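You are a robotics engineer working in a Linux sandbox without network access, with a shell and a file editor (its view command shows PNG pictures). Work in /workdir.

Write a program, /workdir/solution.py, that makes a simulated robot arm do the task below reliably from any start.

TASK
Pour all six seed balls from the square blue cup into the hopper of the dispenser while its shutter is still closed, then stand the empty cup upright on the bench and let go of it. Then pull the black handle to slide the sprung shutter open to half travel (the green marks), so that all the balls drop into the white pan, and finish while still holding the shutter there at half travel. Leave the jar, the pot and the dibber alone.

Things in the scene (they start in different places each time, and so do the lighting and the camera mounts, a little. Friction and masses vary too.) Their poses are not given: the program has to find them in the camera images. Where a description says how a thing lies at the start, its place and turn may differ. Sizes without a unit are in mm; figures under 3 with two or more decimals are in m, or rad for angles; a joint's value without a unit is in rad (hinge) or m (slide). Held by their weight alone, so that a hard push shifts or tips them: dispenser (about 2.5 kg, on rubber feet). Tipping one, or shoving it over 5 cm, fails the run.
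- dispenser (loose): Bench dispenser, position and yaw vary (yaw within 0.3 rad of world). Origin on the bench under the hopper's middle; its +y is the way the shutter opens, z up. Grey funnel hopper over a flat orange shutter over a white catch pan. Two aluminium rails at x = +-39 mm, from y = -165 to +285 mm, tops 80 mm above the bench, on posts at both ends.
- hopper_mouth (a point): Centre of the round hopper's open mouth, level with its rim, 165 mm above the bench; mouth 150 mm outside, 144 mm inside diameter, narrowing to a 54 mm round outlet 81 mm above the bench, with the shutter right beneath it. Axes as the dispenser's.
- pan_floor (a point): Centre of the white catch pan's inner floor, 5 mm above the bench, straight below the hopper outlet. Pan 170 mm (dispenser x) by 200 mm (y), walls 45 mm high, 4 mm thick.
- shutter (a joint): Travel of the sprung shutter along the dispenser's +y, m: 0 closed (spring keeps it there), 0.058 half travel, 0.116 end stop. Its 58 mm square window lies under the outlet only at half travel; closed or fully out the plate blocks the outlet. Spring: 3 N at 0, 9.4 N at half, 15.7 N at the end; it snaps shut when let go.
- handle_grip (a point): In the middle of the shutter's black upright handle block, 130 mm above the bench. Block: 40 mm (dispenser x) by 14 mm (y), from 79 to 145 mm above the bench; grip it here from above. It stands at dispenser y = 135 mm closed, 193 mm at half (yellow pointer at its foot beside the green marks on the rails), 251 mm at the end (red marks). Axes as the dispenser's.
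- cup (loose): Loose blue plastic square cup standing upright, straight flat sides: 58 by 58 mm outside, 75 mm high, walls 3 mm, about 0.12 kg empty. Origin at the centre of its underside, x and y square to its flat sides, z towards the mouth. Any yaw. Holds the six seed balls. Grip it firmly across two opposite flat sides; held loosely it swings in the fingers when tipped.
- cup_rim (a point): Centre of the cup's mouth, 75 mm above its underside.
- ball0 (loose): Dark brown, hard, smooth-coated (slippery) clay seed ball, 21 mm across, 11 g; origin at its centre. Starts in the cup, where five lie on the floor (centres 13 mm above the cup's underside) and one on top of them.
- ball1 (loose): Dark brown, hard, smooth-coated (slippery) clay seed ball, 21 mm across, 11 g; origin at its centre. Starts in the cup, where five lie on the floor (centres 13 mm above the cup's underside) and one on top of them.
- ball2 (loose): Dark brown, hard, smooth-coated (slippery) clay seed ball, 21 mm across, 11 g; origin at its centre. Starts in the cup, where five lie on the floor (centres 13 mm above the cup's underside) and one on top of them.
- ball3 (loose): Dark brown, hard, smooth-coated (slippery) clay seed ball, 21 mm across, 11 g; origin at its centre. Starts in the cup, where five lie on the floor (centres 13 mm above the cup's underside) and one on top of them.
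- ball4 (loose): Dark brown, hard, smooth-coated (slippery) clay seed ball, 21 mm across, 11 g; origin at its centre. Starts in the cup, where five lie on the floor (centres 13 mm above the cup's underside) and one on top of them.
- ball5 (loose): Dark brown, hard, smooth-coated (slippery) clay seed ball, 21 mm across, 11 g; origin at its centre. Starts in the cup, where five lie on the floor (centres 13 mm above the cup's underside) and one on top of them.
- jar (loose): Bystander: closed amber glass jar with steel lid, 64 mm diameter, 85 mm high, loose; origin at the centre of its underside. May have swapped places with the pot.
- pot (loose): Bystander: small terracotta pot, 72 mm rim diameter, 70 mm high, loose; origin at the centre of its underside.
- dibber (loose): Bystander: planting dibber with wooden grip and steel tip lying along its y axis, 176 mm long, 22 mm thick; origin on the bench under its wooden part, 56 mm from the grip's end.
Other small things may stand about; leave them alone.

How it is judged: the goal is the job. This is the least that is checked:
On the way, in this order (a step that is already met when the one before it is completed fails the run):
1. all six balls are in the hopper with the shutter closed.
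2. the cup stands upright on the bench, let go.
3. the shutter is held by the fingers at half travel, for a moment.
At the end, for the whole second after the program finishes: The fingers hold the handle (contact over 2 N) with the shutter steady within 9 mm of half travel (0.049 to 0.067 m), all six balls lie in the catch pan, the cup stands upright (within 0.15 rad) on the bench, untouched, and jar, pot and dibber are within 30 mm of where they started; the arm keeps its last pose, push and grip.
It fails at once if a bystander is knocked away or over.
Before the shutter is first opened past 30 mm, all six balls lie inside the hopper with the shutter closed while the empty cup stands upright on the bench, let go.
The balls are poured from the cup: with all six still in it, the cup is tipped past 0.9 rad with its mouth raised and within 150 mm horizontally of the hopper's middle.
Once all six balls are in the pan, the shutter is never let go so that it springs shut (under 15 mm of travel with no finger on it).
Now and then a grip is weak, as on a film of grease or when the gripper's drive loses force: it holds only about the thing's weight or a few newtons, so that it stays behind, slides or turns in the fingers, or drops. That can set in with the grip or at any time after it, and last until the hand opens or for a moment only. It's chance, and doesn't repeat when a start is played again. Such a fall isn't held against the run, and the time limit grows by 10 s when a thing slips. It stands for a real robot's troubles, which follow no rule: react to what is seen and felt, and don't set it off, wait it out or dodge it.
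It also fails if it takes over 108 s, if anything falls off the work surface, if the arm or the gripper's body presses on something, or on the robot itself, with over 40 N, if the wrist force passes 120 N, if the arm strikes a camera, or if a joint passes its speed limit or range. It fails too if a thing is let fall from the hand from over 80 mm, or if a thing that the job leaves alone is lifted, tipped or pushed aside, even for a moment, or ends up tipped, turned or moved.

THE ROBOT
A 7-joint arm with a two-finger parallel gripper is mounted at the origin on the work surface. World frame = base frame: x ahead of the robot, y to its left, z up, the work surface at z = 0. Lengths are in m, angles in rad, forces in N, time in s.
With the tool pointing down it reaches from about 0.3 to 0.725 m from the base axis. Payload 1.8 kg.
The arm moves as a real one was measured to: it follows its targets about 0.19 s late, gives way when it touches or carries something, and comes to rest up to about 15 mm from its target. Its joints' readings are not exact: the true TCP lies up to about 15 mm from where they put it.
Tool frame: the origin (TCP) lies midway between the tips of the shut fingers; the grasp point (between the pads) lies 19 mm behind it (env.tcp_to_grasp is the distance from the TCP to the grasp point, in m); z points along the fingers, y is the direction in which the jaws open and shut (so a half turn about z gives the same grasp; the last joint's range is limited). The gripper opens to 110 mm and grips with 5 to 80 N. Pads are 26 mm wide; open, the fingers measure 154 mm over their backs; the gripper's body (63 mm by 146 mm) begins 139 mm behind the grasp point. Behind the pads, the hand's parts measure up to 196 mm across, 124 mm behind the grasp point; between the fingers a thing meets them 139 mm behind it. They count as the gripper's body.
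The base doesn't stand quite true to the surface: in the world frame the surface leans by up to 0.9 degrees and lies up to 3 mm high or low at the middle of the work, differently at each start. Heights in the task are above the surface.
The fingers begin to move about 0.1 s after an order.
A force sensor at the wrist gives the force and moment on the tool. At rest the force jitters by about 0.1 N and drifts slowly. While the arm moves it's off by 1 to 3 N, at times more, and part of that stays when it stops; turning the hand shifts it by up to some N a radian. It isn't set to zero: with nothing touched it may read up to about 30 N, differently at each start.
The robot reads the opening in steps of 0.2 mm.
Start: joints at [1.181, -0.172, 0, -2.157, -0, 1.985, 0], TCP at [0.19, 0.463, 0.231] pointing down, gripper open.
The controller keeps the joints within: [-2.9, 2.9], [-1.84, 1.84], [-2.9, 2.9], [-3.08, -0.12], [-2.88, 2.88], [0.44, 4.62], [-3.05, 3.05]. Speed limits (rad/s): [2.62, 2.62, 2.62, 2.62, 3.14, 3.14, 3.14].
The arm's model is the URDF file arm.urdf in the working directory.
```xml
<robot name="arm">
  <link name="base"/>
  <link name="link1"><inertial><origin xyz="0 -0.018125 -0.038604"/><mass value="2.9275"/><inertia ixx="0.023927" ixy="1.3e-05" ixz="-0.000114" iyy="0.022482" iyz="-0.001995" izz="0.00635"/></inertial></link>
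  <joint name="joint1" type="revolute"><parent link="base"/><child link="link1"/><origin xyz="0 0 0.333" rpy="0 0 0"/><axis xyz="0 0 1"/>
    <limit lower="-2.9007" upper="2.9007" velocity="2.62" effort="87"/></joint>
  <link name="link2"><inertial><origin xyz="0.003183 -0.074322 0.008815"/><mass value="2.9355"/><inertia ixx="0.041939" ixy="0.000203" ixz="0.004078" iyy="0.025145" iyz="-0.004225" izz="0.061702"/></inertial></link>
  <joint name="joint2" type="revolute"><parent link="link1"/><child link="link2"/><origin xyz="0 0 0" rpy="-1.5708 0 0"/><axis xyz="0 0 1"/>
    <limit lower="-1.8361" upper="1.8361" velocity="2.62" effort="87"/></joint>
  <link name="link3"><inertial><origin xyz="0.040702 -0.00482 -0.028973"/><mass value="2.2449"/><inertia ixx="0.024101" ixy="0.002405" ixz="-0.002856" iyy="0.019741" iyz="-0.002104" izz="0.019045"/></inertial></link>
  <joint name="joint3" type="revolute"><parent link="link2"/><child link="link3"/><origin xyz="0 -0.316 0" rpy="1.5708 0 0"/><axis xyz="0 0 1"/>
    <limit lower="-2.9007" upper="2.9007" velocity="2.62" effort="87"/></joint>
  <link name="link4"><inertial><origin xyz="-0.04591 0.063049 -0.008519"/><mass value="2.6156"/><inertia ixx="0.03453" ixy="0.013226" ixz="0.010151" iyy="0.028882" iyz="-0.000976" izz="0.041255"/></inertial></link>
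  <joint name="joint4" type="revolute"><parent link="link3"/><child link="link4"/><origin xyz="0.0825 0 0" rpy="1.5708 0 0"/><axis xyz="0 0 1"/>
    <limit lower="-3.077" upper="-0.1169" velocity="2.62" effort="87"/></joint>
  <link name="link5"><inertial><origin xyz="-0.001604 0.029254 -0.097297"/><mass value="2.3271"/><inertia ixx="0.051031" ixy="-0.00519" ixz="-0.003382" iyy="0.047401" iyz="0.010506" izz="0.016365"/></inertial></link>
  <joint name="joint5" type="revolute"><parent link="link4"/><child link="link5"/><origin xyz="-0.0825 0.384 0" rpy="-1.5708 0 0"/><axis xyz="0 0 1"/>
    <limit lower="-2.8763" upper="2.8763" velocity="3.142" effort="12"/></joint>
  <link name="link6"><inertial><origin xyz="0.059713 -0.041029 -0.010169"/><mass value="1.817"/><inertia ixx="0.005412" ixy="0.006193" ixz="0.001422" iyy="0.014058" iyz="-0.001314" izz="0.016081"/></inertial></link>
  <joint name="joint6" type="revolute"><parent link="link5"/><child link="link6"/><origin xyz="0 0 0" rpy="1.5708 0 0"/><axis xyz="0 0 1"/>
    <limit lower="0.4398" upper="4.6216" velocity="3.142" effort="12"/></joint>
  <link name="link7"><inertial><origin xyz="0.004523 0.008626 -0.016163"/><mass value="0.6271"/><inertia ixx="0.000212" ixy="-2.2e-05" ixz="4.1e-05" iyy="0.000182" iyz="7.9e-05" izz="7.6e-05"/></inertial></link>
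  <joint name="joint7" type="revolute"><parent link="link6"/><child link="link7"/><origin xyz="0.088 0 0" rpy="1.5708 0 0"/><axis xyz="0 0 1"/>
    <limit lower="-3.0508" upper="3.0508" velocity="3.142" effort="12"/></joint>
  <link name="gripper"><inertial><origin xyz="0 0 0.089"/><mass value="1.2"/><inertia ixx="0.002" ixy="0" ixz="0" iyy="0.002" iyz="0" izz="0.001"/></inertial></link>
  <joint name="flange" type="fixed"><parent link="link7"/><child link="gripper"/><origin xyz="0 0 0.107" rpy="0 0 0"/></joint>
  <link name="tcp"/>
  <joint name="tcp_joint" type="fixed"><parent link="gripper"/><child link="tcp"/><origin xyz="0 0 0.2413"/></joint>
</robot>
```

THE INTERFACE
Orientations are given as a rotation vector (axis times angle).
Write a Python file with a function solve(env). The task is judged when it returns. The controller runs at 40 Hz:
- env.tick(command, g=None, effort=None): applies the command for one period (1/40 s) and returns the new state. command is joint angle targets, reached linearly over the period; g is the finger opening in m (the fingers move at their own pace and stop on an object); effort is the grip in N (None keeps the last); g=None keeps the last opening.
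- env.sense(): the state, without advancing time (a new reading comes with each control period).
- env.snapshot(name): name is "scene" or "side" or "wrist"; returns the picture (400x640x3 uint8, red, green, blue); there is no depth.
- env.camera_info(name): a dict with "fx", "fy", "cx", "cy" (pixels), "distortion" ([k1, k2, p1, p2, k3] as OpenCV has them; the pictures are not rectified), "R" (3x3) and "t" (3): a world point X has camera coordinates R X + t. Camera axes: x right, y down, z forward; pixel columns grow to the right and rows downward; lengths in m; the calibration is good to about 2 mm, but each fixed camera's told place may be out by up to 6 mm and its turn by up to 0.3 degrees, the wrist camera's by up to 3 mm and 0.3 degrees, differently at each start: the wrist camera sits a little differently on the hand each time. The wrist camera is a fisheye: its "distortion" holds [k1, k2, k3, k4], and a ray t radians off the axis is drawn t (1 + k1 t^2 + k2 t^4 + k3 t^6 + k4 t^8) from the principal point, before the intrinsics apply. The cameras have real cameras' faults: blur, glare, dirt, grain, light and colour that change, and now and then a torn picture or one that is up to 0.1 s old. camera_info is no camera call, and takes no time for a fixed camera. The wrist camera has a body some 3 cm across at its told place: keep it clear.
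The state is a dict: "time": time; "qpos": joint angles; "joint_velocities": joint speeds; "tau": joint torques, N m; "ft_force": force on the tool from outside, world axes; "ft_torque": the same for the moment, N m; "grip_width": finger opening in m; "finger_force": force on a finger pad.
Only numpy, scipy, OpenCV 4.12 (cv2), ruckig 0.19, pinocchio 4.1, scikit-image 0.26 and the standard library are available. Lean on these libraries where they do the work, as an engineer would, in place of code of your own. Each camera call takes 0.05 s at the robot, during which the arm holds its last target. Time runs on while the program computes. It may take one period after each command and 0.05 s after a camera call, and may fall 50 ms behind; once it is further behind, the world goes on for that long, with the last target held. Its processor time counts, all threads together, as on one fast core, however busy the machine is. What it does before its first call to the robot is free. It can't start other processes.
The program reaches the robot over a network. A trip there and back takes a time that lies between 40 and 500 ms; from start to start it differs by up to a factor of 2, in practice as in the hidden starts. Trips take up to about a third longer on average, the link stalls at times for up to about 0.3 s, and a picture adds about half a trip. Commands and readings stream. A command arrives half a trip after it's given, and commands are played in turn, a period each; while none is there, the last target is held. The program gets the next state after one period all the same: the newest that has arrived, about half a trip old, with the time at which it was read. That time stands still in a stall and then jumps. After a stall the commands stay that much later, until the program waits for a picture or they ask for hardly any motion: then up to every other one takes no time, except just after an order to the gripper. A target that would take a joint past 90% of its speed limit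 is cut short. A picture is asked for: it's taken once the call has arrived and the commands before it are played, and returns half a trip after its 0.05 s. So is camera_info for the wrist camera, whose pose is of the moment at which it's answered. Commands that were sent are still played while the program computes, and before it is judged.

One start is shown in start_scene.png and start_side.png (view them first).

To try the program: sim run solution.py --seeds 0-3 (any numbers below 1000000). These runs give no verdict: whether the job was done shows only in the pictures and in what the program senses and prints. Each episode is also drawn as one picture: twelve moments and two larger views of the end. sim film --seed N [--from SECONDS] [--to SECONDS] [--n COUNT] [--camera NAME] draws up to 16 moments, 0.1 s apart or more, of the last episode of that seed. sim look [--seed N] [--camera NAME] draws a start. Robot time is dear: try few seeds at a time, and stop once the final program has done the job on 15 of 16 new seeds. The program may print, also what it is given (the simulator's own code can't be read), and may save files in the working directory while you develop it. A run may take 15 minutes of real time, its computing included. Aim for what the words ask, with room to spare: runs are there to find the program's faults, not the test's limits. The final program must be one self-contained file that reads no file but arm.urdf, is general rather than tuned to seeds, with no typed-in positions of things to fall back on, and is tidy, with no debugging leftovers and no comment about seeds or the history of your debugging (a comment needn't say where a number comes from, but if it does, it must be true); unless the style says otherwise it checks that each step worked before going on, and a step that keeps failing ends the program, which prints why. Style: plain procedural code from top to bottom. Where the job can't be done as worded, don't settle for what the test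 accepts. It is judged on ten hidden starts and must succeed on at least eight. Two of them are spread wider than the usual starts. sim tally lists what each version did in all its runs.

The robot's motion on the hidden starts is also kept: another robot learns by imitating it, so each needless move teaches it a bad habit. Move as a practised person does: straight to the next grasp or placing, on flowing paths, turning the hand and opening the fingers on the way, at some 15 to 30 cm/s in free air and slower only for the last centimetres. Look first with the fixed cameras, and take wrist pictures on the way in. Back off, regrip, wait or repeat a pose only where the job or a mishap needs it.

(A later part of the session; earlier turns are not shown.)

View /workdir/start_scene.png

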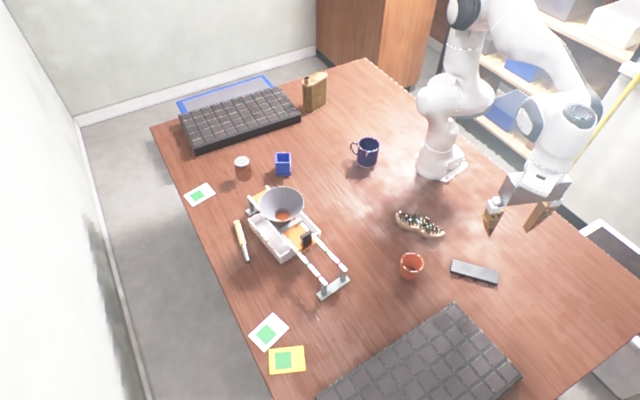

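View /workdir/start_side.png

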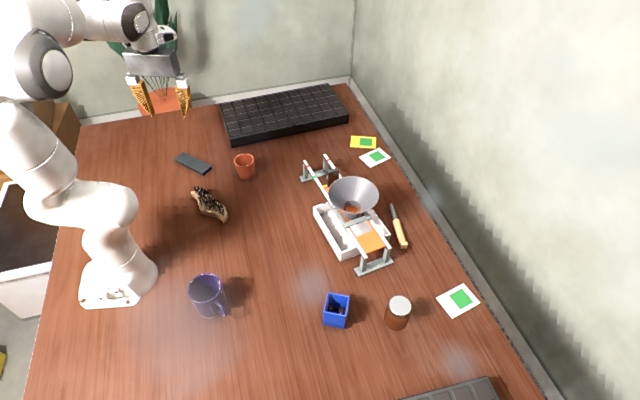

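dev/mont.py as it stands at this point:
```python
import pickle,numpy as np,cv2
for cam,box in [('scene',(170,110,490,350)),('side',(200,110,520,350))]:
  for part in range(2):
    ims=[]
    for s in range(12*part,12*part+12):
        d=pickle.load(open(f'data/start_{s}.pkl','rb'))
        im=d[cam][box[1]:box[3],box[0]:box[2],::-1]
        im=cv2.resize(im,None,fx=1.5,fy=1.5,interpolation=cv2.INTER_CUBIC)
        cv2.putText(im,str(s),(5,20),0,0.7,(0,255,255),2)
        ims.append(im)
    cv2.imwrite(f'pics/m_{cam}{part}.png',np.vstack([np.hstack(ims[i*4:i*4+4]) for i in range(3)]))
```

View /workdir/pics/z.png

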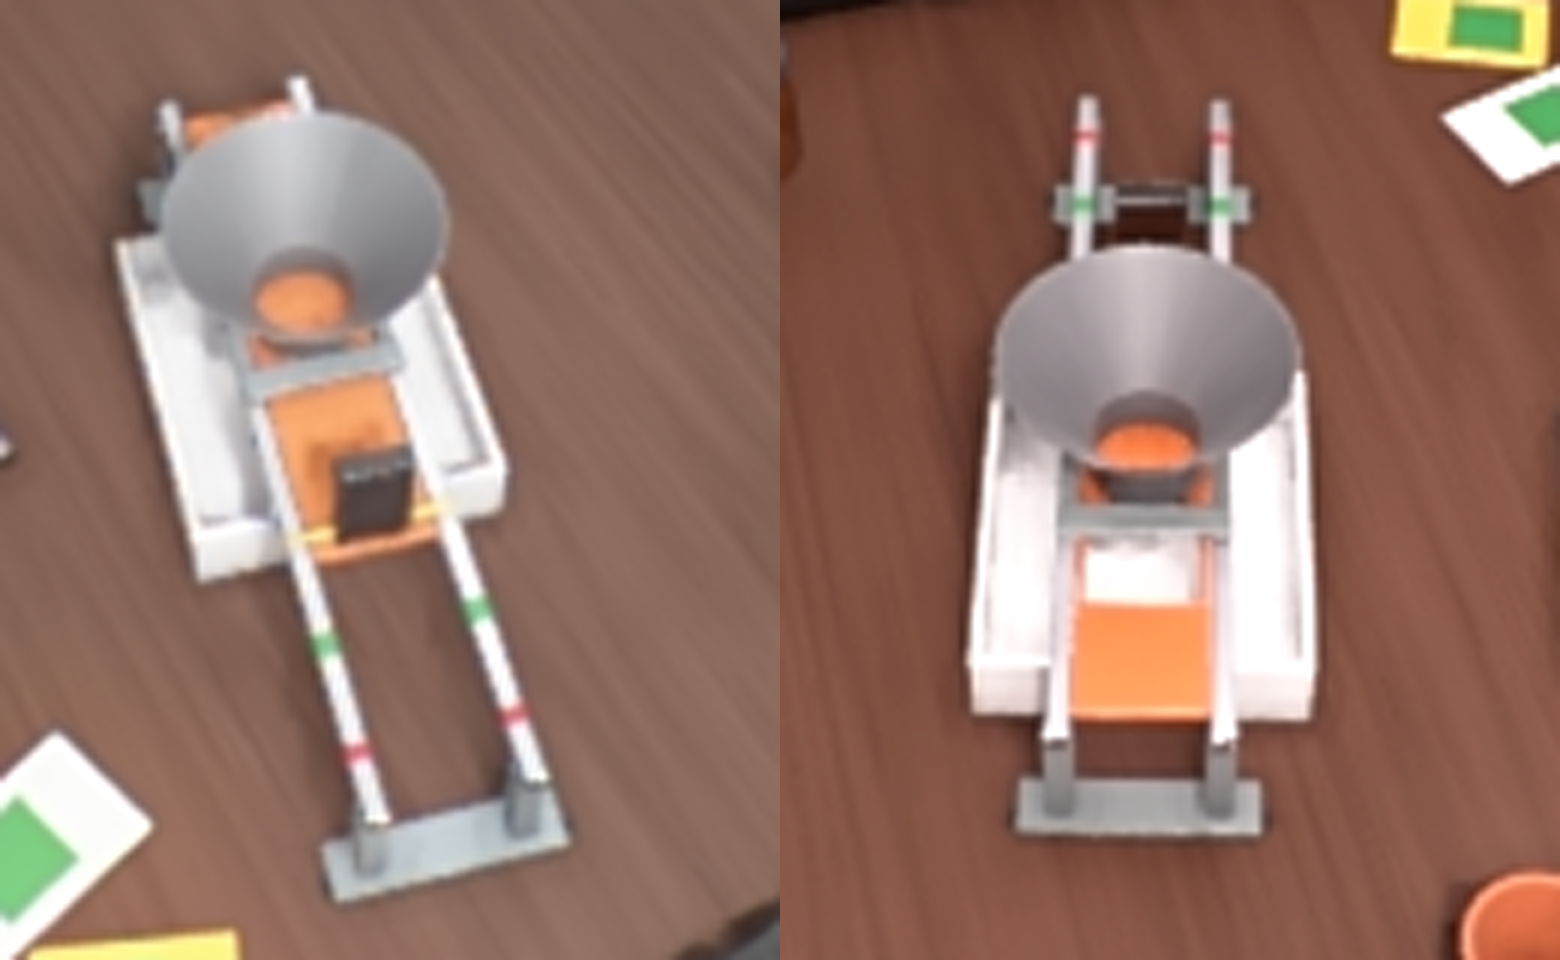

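```bash
cd /workdir; cat > dev/per.py <<'E'
import numpy as np, cv2
import pinocchio as pin
from scipy.optimize import least_squares
from scipy.spatial.transform import Rotation
cv2.setNumThreads(1)
UP = np.array([0.0, 0.0, 1.0])
CUP_HALF, CUP_HEIGHT, CUP_WALL = 0.029, 0.075, 0.003
RIM_RADIUS, RIM_HEIGHT = 0.075, 0.165
RAIL_X, RAIL_TOP, RAIL_HALF = 0.039, 0.080, 0.005
HANDLE_Y=0.135
# Bench area that is searched, and the size of a cell in plan views of it.
AREA_MIN, AREA_MAX, CELL = np.array([0.1, -0.65]), np.array([0.9, 0.55]), 0.004

def upright(x, y, z, yaw):
    return pin.SE3(pin.rpy.rpyToMatrix(0.0, 0.0, yaw), np.array([x, y, z], float))

def apply(pose, points):
    return points @ pose.rotation.T + pose.translation

def make_view(image, info, pose=None):
    """Rectify a picture. pose is the camera's pose in the frame the view is to work in."""
    K = np.array([[info["fx"], 0, info["cx"]], [0, info["fy"], info["cy"]], [0, 0, 1]])
    dist = np.asarray(info["distortion"], float)
    if len(dist) == 4:
        wide = K + np.array([[0, 0, 80], [0, 0, 40], [0, 0, 0]])
        maps = cv2.fisheye.initUndistortRectifyMap(K, dist, np.eye(3), wide, (800, 480), cv2.CV_16SC2)
        K = wide
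    else:
        maps = cv2.initUndistortRectifyMap(K, dist, None, K, image.shape[1::-1], cv2.CV_16SC2)
    image = cv2.remap(image, *maps, cv2.INTER_LINEAR, borderMode=cv2.BORDER_REPLICATE)
    if pose is None:
        pose = pin.SE3(np.array(info["R"]), np.array(info["t"])).inverse()
    rgb = cv2.GaussianBlur(image.astype(np.float32), (0, 0), 0.8)
    return {"rgb": rgb, "P": K @ pose.inverse().homogeneous[:3], "eye": pose.translation.copy()}

def project(view, points):
    h = points @ view["P"][:, :3].T + view["P"][:, 3]
    return h[..., :2] / np.maximum(h[..., 2:], 1e-3)

def sample(image, pixels):
    flat = pixels.reshape(-1, pixels.shape[-2], 2).astype(np.float32)
    return cv2.remap(image, flat, None, cv2.INTER_LINEAR, borderMode=cv2.BORDER_REPLICATE).reshape(pixels.shape[:-1] + image.shape[2:])

def plan_view(view, image, z):
    """The image laid on the level plane at height z; columns run along x and rows along y."""
    plane = np.array([[CELL, 0, AREA_MIN[0]], [0, CELL, AREA_MIN[1]], [0, 0, z], [0, 0, 1]])
    size = tuple(int(n) for n in np.round((AREA_MAX - AREA_MIN) / CELL))
    return cv2.warpPerspective(image, view["P"] @ plane, size, flags=cv2.INTER_LINEAR | cv2.WARP_INVERSE_MAP, borderMode=cv2.BORDER_REPLICATE)

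def edge_field(rgb):
    """Edge direction as (cos, sin) of the doubled angle, fading to zero where edges are faint."""
    tone = cv2.sqrt(rgb + 2)
    gx, gy = cv2.Sobel(tone, -1, 1, 0), cv2.Sobel(tone, -1, 0, 1)
    add = np.ones((1, 3), np.float32)
    xx, yy, xy = (cv2.transform(a, add) for a in (gx * gx, gy * gy, gx * gy))
    power = xx + yy
    power += 3 * np.median(power[::4, ::4]) + 0.5
    return cv2.merge([(xx - yy) / power, 2 * xy / power])

def ring_map(views, radius, z):
    n = int(radius / CELL) + 3
    v, u = np.mgrid[-n:n + 1, -n:n + 1]
    band = np.exp(-0.5 * (np.hypot(u, v) - radius / CELL) ** 2 / 0.7 ** 2)
    angle = 2 * np.arctan2(v, u)
    total = 0
    for view in views:
        field = edge_field(plan_view(view, view["rgb"], z))
        score = sum(cv2.filter2D(field[..., i], -1, band * f(angle) / band.sum()) for i, f in enumerate((np.cos, np.sin)))
        total = total + cv2.GaussianBlur(cv2.dilate(score, np.ones((3, 3))), (0, 0), 1.0)
    return total / len(views)

def peaks(score, count, spacing):
    score, found = score.copy(), []
    for _ in range(count):
        _, best, _, cell = cv2.minMaxLoc(score)
        found.append((AREA_MIN + CELL * np.array(cell), best))
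        cv2.circle(score, cell, int(spacing / CELL), -1.0, -1)
    return found

def segment(a, b, step=0.008):
    a, b = np.array(a, float), np.array(b, float)
    length = np.linalg.norm(b - a)
    n = max(2, round(length / step))
    points = a + np.outer((np.arange(n) + 0.5) / n, b - a)
    return np.hstack([points, np.tile((b - a) / length, (n, 1))])

def circle(radius, z, n):
    a = np.arange(n) * 2 * np.pi / n
    return np.column_stack([radius * np.cos(a), radius * np.sin(a), np.full(n, z), -np.sin(a), np.cos(a), np.zeros(n)])

def image_edges(view, pose, edges):
    pixels = project(view, apply(pose, edges[:, :3]))
    along = project(view, apply(pose, edges[:, :3] + 1e-3 * edges[:, 3:])) - pixels
    along /= np.linalg.norm(along, axis=1, keepdims=True) + 1e-9
    return pixels, np.column_stack([along[:, 1], -along[:, 0]])

def edge_score(view, pose, edges):
    if "field" not in view:
        view["field"] = edge_field(view["rgb"])
    pixels, n = image_edges(view, pose, edges)
    field = sample(view["field"], pixels)
    return np.mean(field[:, 0] * (n[:, 0] ** 2 - n[:, 1] ** 2) + field[:, 1] * 2 * n[:, 0] * n[:, 1])

def dispenser_edges(eye):
    parts = []
    for side in (-1, 1):
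        for x in (side * RAIL_X - RAIL_HALF, side * RAIL_X + RAIL_HALF):
            z = RAIL_TOP
            parts += [segment((x, 0.15, z), (x, 0.28, z)), segment((x, -0.16, z), (x, -0.105, z))]
        x = side * 0.085
        z = 0.0 if side * eye[0] > 0.085 else 0.045
        parts.append(segment((x, -0.1, z), (x, 0.1, z)))
    edges = np.vstack(parts)
    # drop what the hopper hides
    t = (RIM_HEIGHT - edges[:, 2:3]) / (eye[2] - edges[:, 2:3])
    crossing = edges[:, :2] + t * (eye[:2] - edges[:, :2])
    edges = edges[np.linalg.norm(crossing, axis=1) > RIM_RADIUS + 0.005]
    return np.vstack([edges, circle(RIM_RADIUS, RIM_HEIGHT, 60)])

def fit_edges(view, pose, model, image, slack, reaches, signed=False):
    """slack: the prior's standard deviations for x,y,z and turns"""
    slack = np.array(slack, float)
    step = np.zeros(6)
    def moved(s):
        return pose * pin.SE3(pin.exp3(s[3:] * slack[3:]), s[:3] * slack[:3])
    for reach in reaches:
        now = moved(step)
        edges = model(now.actInv(view["eye"]))
        pixels, normals = image_edges(view, now, edges)
        keep = np.all((pixels > 3) & (pixels < np.array(image.shape[1::-1]) - 4), axis=1)
        if keep.sum() < 12:
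            return pose, 0.0
        edges, pixels, normals = edges[keep], pixels[keep], normals[keep]
        offsets = np.arange(-reach - 1, reach + 1.1, 0.5)
        profile = sample(image, pixels[:, None] + offsets[:, None] * normals[:, None])
        change = profile[:, :-4] - profile[:, 4:]
        strength = np.maximum(change, 0) if signed else np.linalg.norm(change, axis=2)
        offsets = offsets[2:-2]
        best = np.argmax(strength * np.exp(-0.5 * (offsets / reach) ** 2), axis=1)
        peak = strength[np.arange(len(best)), best]
        weight = np.sqrt(np.minimum(peak / (np.percentile(peak, 60) + 1e-9), 1))
        hits = pixels + offsets[best, None] * normals
        def residuals(s):
            miss = np.sum((project(view, apply(moved(s), edges[:, :3])) - hits) * normals, axis=1)
            scale = max(reach / 3, 0.7)
            return np.concatenate([weight * scale * np.sign(miss) * np.sqrt(np.log1p((miss / scale) ** 2)), s])
        step = least_squares(residuals, step, method="lm", max_nfev=40, xtol=1e-3, ftol=1e-3).x
    return moved(step), np.mean((np.abs(offsets[best]) <= 1) * weight ** 2)

def yaw_of(pose):
    return np.arctan2(pose.rotation[1, 0], pose.rotation[0, 0])

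def find_dispenser(views):
    best = (-1, None)
    for (x, y), ring in peaks(ring_map(views, RIM_RADIUS - 0.001, RIM_HEIGHT), 2, 0.03):
        models = [dispenser_edges(v["eye"] - [x, y, 0]) for v in views]
        for yaw in np.arange(-0.6, 0.6, 0.02):
            pose = upright(x, y, 0, yaw)
            score = ring + np.mean([edge_score(v, pose, m) for v, m in zip(views, models)])
            if score > best[0]:
                best = (score, pose)
    fits = [fit_edges(v, best[1], dispenser_edges, cv2.sqrt(v["rgb"]), [0.01, 0.01, 1e-4, 1e-4, 1e-4, 0.05], (4, 3, 2)) for v in views]
    return best, fits

def blueness(rgb):
    r, g, b = cv2.split(rgb)
    return (b - r) / (b + r + 0.15 * float(np.mean(rgb[::8, ::8])) + 4)

CUP_CORNERS = np.array([[x, y, z] for z in (0, CUP_HEIGHT) for x, y in ((-CUP_HALF, -CUP_HALF), (CUP_HALF, -CUP_HALF), (CUP_HALF, CUP_HALF), (-CUP_HALF, CUP_HALF))])
CUP_FACES = [(3, 2, 1, 0), (4, 5, 6, 7), (0, 1, 5, 4), (1, 2, 6, 5), (2, 3, 7, 6), (3, 0, 4, 7)]

def cup_outline(eye):
    sides = set()
    for face in CUP_FACES:
        a, b, c = CUP_CORNERS[list(face[:3])]
        if np.cross(b - a, c - b) @ (eye - a) > 0:
            sides |= set(zip(face, face[1:] + face[:1]))
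    return np.vstack([segment(CUP_CORNERS[j], CUP_CORNERS[i], 0.004) for i, j in sorted(sides) if (j, i) not in sides])

def outline_score(view, pose, gap):
    pixels, normals = image_edges(view, pose, cup_outline(pose.actInv(view["eye"])))
    return np.mean(sample(view["blue"], pixels - gap * normals) - sample(view["blue"], pixels + gap * normals))

def find_cup(views):
    for v in views: v["blue"] = blueness(v["rgb"])
    plans = [cv2.blur(plan_view(v, v["blue"], CUP_HEIGHT / 2), (11, 11)) for v in views]
    res=[]
    for (x, y), b in peaks(np.minimum(*plans), 3, 0.08):
        poses = [upright(x, y, 0, yaw) for yaw in np.arange(0, np.pi / 2, np.pi / 8)]
        start = max(poses, key=lambda p: sum(outline_score(v, p, 3) for v in views))
        fits = [fit_edges(v, start, cup_outline, v["blue"], [0.02, 0.02, 1e-4, 1e-4, 1e-4, 0.5], (6, 3, 2), True) for v in views]
        res.append((b, fits, [outline_score(v,f[0],2) for v,f in zip(views,fits)]))
    return res
E
cat > dev/t1.py <<'E'
import sys,pickle,time; sys.path.insert(0,'dev')
from per import *
np.set_printoptions(precision=3,suppress=True,linewidth=200)
def draw(im,view,pose,edges,col,S):
    for p in project(view,apply(pose,edges[:,:3])): cv2.circle(im,tuple(np.round((p+0.5)*S-0.5).astype(int)),1,col,-1)
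tiles=[]
for s in range(24):
    d=pickle.load(open(f'data/start_{s}.pkl','rb'))
    t=time.process_time()
    views=[make_view(d[n],d[n+'_info']) for n in('scene','side')]
    best,fits=find_dispenser(views); t1=time.process_time()
    cups=find_cup(views); t2=time.process_time()
    print(s,'%.2f %.2f'%(t1-t,t2-t1),'D %.2f'%best[0],[(np.r_[p.translation[:2],yaw_of(p),q]) for p,q in fits])
    for b,f,o in cups[:2]: print('     cup %.2f'%b,[(np.r_[p.translation[:2],yaw_of(p),q]) for p,q in f],np.array(o))
    print('     jar',[np.r_[p,q] for p,q in peaks(ring_map(views,0.032,0.085),3,0.05)],'pot',[np.r_[p,q] for p,q in peaks(ring_map(views,0.035,0.07),3,0.05)])
E
OMP_NUM_THREADS=1 python dev/t1.py
```

```text
0 0.11 0.08 D 1.18 [array([ 0.462,  0.031, -0.294,  0.798]), array([ 0.471,  0.035, -0.293,  0.756])]
     cup 0.38 [array([ 0.571, -0.221,  0.326,  0.914]), array([ 0.577, -0.218,  0.187,  0.82 ])] [0.415 0.432]
     cup 0.17 [array([ 0.203, -0.163, -0.001,  0.638]), array([ 0.21 , -0.133,  0.009,  0.593])] [0.126 0.192]
     jar [array([ 0.656, -0.334,  0.821]), array([0.368, 0.434, 0.713]), array([ 0.58 , -0.222,  0.634])] pot [array([0.364, 0.438, 0.699]), array([ 0.576, -0.226,  0.615]), array([ 0.656, -0.342,  0.553])]
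1 0.10 0.08 D 1.27 [array([0.482, 0.173, 0.275, 0.714]), array([0.479, 0.164, 0.261, 0.703])]
     cup 0.38 [array([ 0.531, -0.285,  0.214,  0.916]), array([ 0.529, -0.293,  0.067,  0.788])] [0.337 0.351]
     cup 0.12 [array([ 0.211, -0.163,  1.316,  0.648]), array([ 0.214, -0.134,  1.527,  0.591])] [0.107 0.164]
     jar [array([ 0.692, -0.274,  0.73 ]), array([ 0.216, -0.162,  0.598]), array([0.476, 0.158, 0.495])] pot [array([ 0.692, -0.278,  0.66 ]), array([0.288, 0.33 , 0.604]), array([ 0.528, -0.294,  0.588])]
2 0.10 0.08 D 1.21 [array([ 0.629,  0.136, -0.246,  0.759]), array([ 0.634,  0.132, -0.214,  0.655])]
     cup 0.43 [array([ 0.374, -0.242,  0.489,  0.944]), array([ 0.375, -0.257,  0.314,  0.767])] [0.456 0.336]
     cup -0.00 [array([0.547, 0.075, 0.154, 0.519]), array([ 0.563,  0.081, -0.234,  0.689])] [0.087 0.105]
     jar [array([0.428, 0.422, 0.902]), array([0.636, 0.134, 0.542]), array([ 0.708, -0.31 ,  0.537])] pot [array([ 0.708, -0.306,  0.75 ]), array([0.428, 0.434, 0.61 ]), array([ 0.372, -0.254,  0.578])]
3 0.10 0.08 D 1.33 [array([ 0.575, -0.001,  0.051,  0.784]), array([ 0.573, -0.012,  0.052,  0.661])]
     cup 0.28 [array([ 0.41 , -0.335,  0.368,  0.962]), array([ 0.407, -0.325,  0.24 ,  0.523])] [0.53  0.197]
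     cup 0.17 [array([ 0.216, -0.158,  0.514,  0.597]), array([ 0.22 , -0.134,  0.919,  0.637])] [0.208 0.202]
     jar [array([ 0.216, -0.158,  0.717]), array([0.396, 0.43 , 0.715]), array([ 0.72 , -0.31 ,  0.577])] pot [array([ 0.724, -0.314,  0.722]), array([0.396, 0.438, 0.653]), array([ 0.404, -0.342,  0.59 ])]
4 0.09 0.07 D 1.18 [array([ 0.518,  0.038, -0.257,  0.724]), array([ 0.521,  0.04 , -0.25 ,  0.708])]
     cup 0.30 [array([ 0.447, -0.289,  1.23 ,  0.881]), array([ 0.453, -0.282,  1.343,  0.939])] [0.341 0.468]
     cup -0.02 [array([ 0.199, -0.176,  1.137,  0.656]), array([ 0.214, -0.152,  1.183,  0.648])] [0.123 0.126]
     jar [array([0.416, 0.406, 0.709]), array([ 0.452, -0.286,  0.625]), array([ 0.76 , -0.282,  0.534])] pot [array([ 0.764, -0.282,  0.674]), array([ 0.452, -0.286,  0.564]), array([ 0.18 , -0.198,  0.458])]
5 0.11 0.09 D 1.27 [array([ 0.626,  0.121, -0.126,  0.772]), array([ 0.626,  0.13 , -0.123,  0.775])]
     cup 0.30 [array([ 0.534, -0.435, -0.085,  0.834]), array([ 0.529, -0.439, -0.099,  0.711])] [0.431 0.361]
     cup 0.15 [array([ 0.215, -0.166,  1.455,  0.668]), array([ 0.21 , -0.134,  1.274,  0.603])] [0.164 0.152]
     jar [array([0.396, 0.374, 0.679]), array([ 0.532, -0.442,  0.584]), array([ 0.696, -0.302,  0.535])] pot [array([ 0.7  , -0.302,  0.733]), array([ 0.528, -0.446,  0.552]), array([ 0.212, -0.134,  0.383])]
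6 0.10 0.07 D 1.12 [array([ 0.628,  0.167, -0.076,  0.71 ]), array([ 0.63 ,  0.176, -0.076,  0.754])]
     cup 0.36 [array([ 0.507, -0.445,  0.118,  0.876]), array([ 0.501, -0.439, -0.071,  0.533])] [0.3   0.319]
     cup 0.04 [array([ 0.205, -0.183, -0.255,  0.748]), array([ 0.227, -0.162, -0.054,  0.563])] [0.143 0.216]
     jar [array([ 0.688, -0.29 ,  0.832]), array([0.396, 0.418, 0.74 ]), array([ 0.512, -0.434,  0.587])] pot [array([0.396, 0.426, 0.671]), array([ 0.504, -0.442,  0.537]), array([ 0.692, -0.294,  0.458])]
7 0.10 0.09 D 1.39 [array([ 0.444,  0.066, -0.166,  0.83 ]), array([ 0.448,  0.07 , -0.165,  0.747])]
     cup 0.34 [array([ 0.533, -0.321,  1.079,  0.941]), array([ 0.55 , -0.301,  1.171,  0.512])] [0.432 0.186]
     cup 0.17 [array([ 0.207, -0.162, -0.182,  0.658]), array([ 0.217, -0.135, -0.14 ,  0.642])] [0.119 0.157]
     jar [array([ 0.648, -0.314,  0.844]), array([0.384, 0.394, 0.737]), array([ 0.536, -0.322,  0.672])] pot [array([0.38 , 0.398, 0.789]), array([ 0.532, -0.33 ,  0.62 ]), array([ 0.648, -0.322,  0.591])]
8 0.12 0.11 D 1.40 [array([0.559, 0.151, 0.174, 0.651]), array([0.555, 0.14 , 0.171, 0.739])]
     cup 0.28 [array([ 0.457, -0.355,  1.211,  0.888]), array([ 0.455, -0.361,  1.246,  0.902])] [0.332 0.45 ]
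     cup 0.09 [array([ 0.203, -0.176,  0.777,  0.718]), array([ 0.206, -0.163,  0.552,  0.605])] [0.139 0.162]
     jar [array([ 0.684, -0.37 ,  0.87 ]), array([ 0.208, -0.166,  0.628]), array([ 0.456, -0.358,  0.61 ])] pot [array([0.396, 0.378, 0.749]), array([ 0.684, -0.378,  0.671]), array([ 0.456, -0.358,  0.641])]
9 0.11 0.10 D 1.36 [array([0.613, 0.129, 0.165, 0.781]), array([0.609, 0.124, 0.172, 0.762])]
     cup 0.25 [array([ 0.436, -0.359,  0.513,  0.951]), array([ 0.434, -0.36 ,  0.51 ,  0.819])] [0.474 0.319]
     cup 0.12 [array([ 0.208, -0.154,  1.196,  0.671]), array([ 0.205, -0.126,  1.099,  0.712])] [0.175 0.141]
     jar [array([ 0.72 , -0.322,  0.835]), array([ 0.436, -0.358,  0.589]), array([0.372, 0.414, 0.534])] pot [array([ 0.72, -0.33,  0.67]), array([0.372, 0.418, 0.664]), array([ 0.436, -0.366,  0.663])]
10 0.12 0.11 D 1.28 [array([ 0.65 ,  0.036, -0.212,  0.773]), array([ 0.648,  0.044, -0.209,  0.743])]
     cup 0.15 [array([ 0.382, -0.425,  0.296,  0.885]), array([ 0.379, -0.42 ,  0.331,  0.749])] [0.361 0.189]
     cup 0.10 [array([ 0.208, -0.159, -0.348,  0.72 ]), array([ 0.206, -0.12 , -0.262,  0.652])] [0.134 0.106]
     jar [array([0.396, 0.394, 0.715]), array([ 0.752, -0.334,  0.587]), array([ 0.384, -0.422,  0.52 ])] pot [array([ 0.756, -0.342,  0.777]), array([ 0.38 , -0.434,  0.584]), array([0.86 , 0.33 , 0.462])]
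11 0.12 0.10 D 1.28 [array([ 0.42 , -0.039, -0.288,  0.772]), array([ 0.422, -0.045, -0.279,  0.754])]
     cup 0.30 [array([ 0.553, -0.296,  0.814,  0.922]), array([ 0.556, -0.295,  0.716,  0.87 ])] [0.382 0.338]
     cup -0.01 [array([0.901, 0.317, 0.087, 0.495]), array([0.892, 0.296, 0.199, 0.3  ])] [0.056 0.04 ]
     jar [array([ 0.712, -0.29 ,  0.854]), array([ 0.556, -0.298,  0.599]), array([0.404, 0.37 , 0.505])] pot [array([ 0.556, -0.298,  0.576]), array([0.404, 0.378, 0.532]), array([ 0.712, -0.298,  0.526])]
12 0.13 0.07 D 1.22 [array([ 0.532,  0.173, -0.189,  0.653]), array([ 0.522,  0.176, -0.187,  0.701])]
     cup 0.33 [array([ 0.471, -0.259,  1.283,  0.907]), array([ 0.452, -0.3  ,  1.366,  0.461])] [0.272 0.194]
     cup 0.19 [array([ 0.469, -0.256,  1.188,  0.839]), array([ 0.479, -0.201,  1.085,  0.424])] [0.261 0.177]
     jar [array([ 0.716, -0.346,  0.749]), array([ 0.212, -0.162,  0.611]), array([ 0.468, -0.258,  0.601])] pot [array([0.368, 0.426, 0.706]), array([ 0.464, -0.258,  0.557]), array([ 0.204, -0.182,  0.54 ])]
13 0.13 0.11 D 1.31 [array([ 0.512,  0.095, -0.15 ,  0.674]), array([ 0.511,  0.094, -0.144,  0.714])]
     cup 0.44 [array([ 0.532, -0.195,  0.192,  0.928]), array([ 0.53 , -0.195,  0.04 ,  0.794])] [0.462 0.422]
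     cup 0.18 [array([ 0.205, -0.168,  1.287,  0.667]), array([ 0.206, -0.129,  1.135,  0.535])] [0.186 0.256]
     jar [array([ 0.672, -0.322,  0.84 ]), array([0.432, 0.358, 0.695]), array([ 0.536, -0.194,  0.649])] pot [array([0.432, 0.362, 0.718]), array([ 0.532, -0.198,  0.639]), array([ 0.672, -0.326,  0.609])]
14 0.12 0.10 D 1.35 [array([0.463, 0.   , 0.214, 0.806]), array([ 0.459, -0.012,  0.221,  0.773])]
     cup 0.46 [array([ 0.606, -0.232,  0.055,  0.949]), array([ 0.601, -0.245,  0.036,  0.899])] [0.447 0.538]
     cup 0.15 [array([ 0.214, -0.157,  1.193,  0.74 ]), array([ 0.227, -0.138,  1.619,  0.535])] [0.187 0.164]
     jar [array([0.432, 0.374, 0.68 ]), array([ 0.216, -0.154,  0.632]), array([ 0.604, -0.238,  0.51 ])] pot [array([0.432, 0.378, 0.656]), array([ 0.732, -0.254,  0.642]), array([ 0.604, -0.238,  0.606])]
15 0.12 0.10 D 1.27 [array([ 0.645,  0.07 , -0.274,  0.774]), array([ 0.643,  0.064, -0.276,  0.753])]
     cup 0.32 [array([ 0.566, -0.335,  0.319,  0.945]), array([ 0.561, -0.349,  0.418,  0.95 ])] [0.357 0.516]
     cup 0.13 [array([ 0.217, -0.152,  1.27 ,  0.65 ]), array([ 0.226, -0.129,  1.679,  0.499])] [0.103 0.145]
     jar [array([ 0.688, -0.338,  0.769]), array([ 0.216, -0.154,  0.649]), array([0.408, 0.374, 0.606])] pot [array([0.404, 0.382, 0.804]), array([ 0.692, -0.342,  0.694]), array([ 0.564, -0.346,  0.623])]
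16 0.12 0.11 D 1.29 [array([ 0.617,  0.145, -0.108,  0.706]), array([ 0.62 ,  0.133, -0.088,  0.761])]
     cup 0.23 [array([ 0.6  , -0.312,  1.012,  0.834]), array([ 0.575, -0.363,  0.973,  0.429])] [0.205 0.216]
     cup 0.15 [array([ 0.224, -0.137, -0.2  ,  0.534]), array([ 0.219, -0.128, -0.12 ,  0.561])] [0.056 0.139]
     jar [array([0.392, 0.41 , 0.684]), array([ 0.208, -0.158,  0.592]), array([ 0.6  , -0.318,  0.505])] pot [array([ 0.712, -0.282,  0.663]), array([ 0.604, -0.314,  0.646]), array([0.388, 0.418, 0.628])]
17 0.11 0.11 D 1.31 [array([ 0.657, -0.   , -0.073,  0.822]), array([ 0.652,  0.005, -0.076,  0.773])]
     cup 0.25 [array([ 0.461, -0.286,  0.151,  0.922]), array([ 0.453, -0.282,  0.073,  0.562])] [0.387 0.233]
     cup 0.10 [array([ 0.217, -0.163, -0.163,  0.656]), array([ 0.21 , -0.136, -0.16 ,  0.602])] [0.14  0.094]
     jar [array([0.388, 0.354, 0.8  ]), array([ 0.212, -0.166,  0.613]), array([ 0.46 , -0.29 ,  0.516])] pot [array([ 0.712, -0.366,  0.68 ]), array([ 0.456, -0.294,  0.587]), array([0.384, 0.362, 0.446])]
18 0.11 0.12 D 1.13 [array([ 0.505,  0.052, -0.258,  0.722]), array([ 0.505,  0.052, -0.249,  0.706])]
     cup 0.30 [array([ 0.403, -0.401, -0.151,  0.902]), array([ 0.406, -0.389, -0.039,  0.675])] [0.379 0.201]
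     cup 0.10 [array([ 0.209, -0.16 , -0.282,  0.663]), array([ 0.219, -0.119, -0.156,  0.531])] [0.144 0.082]
     jar [array([0.436, 0.41 , 0.828]), array([ 0.68 , -0.246,  0.661]), array([ 0.208, -0.15 ,  0.639])] pot [array([ 0.68 , -0.25 ,  0.744]), array([ 0.404, -0.402,  0.601]), array([0.436, 0.414, 0.507])]
19 0.11 0.11 D 1.22 [array([ 0.542,  0.02 , -0.271,  0.727]), array([ 0.549,  0.017, -0.258,  0.73 ])]
     cup 0.32 [array([ 0.504, -0.316, -0.119,  0.865]), array([ 0.508, -0.323,  0.018,  0.887])] [0.332 0.482]
     cup 0.10 [array([ 0.204, -0.168, -0.33 ,  0.758]), array([ 0.218, -0.137, -0.26 ,  0.613])] [0.167 0.19 ]
     jar [array([0.384, 0.382, 0.753]), array([ 0.212, -0.166,  0.633]), array([ 0.652, -0.282,  0.606])] pot [array([ 0.652, -0.286,  0.755]), array([ 0.504, -0.318,  0.652]), array([0.38 , 0.39 , 0.516])]
20 0.10 0.09 D 1.40 [array([ 0.638, -0.012,  0.01 ,  0.795]), array([ 0.642, -0.012,  0.019,  0.715])]
     cup 0.37 [array([ 0.418, -0.359,  1.093,  0.894]), array([ 0.423, -0.357,  1.105,  0.932])] [0.379 0.521]
     cup 0.05 [array([ 0.203, -0.171, -0.648,  0.699]), array([ 0.231, -0.136,  0.113,  0.518])] [0.137 0.116]
     jar [array([ 0.68 , -0.326,  0.851]), array([ 0.42 , -0.358,  0.67 ]), array([ 0.204, -0.162,  0.655])] pot [array([0.432, 0.394, 0.673]), array([ 0.42 , -0.358,  0.599]), array([ 0.668, -0.346,  0.569])]
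21 0.10 0.09 D 1.29 [array([ 0.617, -0.03 , -0.249,  0.809]), array([ 0.614, -0.031, -0.246,  0.795])]
     cup 0.29 [array([ 0.364, -0.253,  0.802,  0.9  ]), array([ 0.365, -0.244,  0.824,  0.882])] [0.222 0.525]
     cup -0.01 [array([0.207, 0.441, 0.646, 0.525]), array([0.19 , 0.416, 0.353, 0.472])] [0.015 0.067]
     jar [array([0.332, 0.362, 0.789]), array([ 0.364, -0.25 ,  0.598]), array([ 0.696, -0.286,  0.512])] pot [array([ 0.7  , -0.294,  0.641]), array([ 0.364, -0.25 ,  0.559]), array([0.328, 0.366, 0.508])]
22 0.09 0.08 D 1.35 [array([0.639, 0.049, 0.086, 0.831]), array([0.643, 0.044, 0.094, 0.727])]
     cup 0.44 [array([ 0.503, -0.228,  0.368,  0.963]), array([ 0.507, -0.234,  0.253,  0.843])] [0.472 0.42 ]
     cup 0.17 [array([ 0.204, -0.161, -0.175,  0.648]), array([ 0.213, -0.131,  0.027,  0.606])] [0.179 0.228]
     jar [array([ 0.66 , -0.322,  0.665]), array([0.388, 0.382, 0.554]), array([ 0.504, -0.226,  0.553])] pot [array([0.38 , 0.386, 0.776]), array([ 0.5  , -0.23 ,  0.659]), array([ 0.648, -0.342,  0.539])]
23 0.09 0.08 D 1.32 [array([ 0.477,  0.102, -0.237,  0.803]), array([ 0.474,  0.097, -0.228,  0.754])]
     cup 0.41 [array([ 0.469, -0.333,  0.196,  0.912]), array([ 0.469, -0.333,  0.22 ,  0.722])] [0.447 0.416]
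     cup 0.14 [array([ 0.204, -0.166,  1.255,  0.694]), array([ 0.217, -0.157,  1.398,  0.624])] [0.165 0.17 ]
     jar [array([0.368, 0.406, 0.778]), array([ 0.684, -0.298,  0.656]), array([ 0.468, -0.334,  0.62 ])] pot [array([ 0.684, -0.298,  0.748]), array([0.364, 0.41 , 0.649]), array([ 0.464, -0.338,  0.631])]
```

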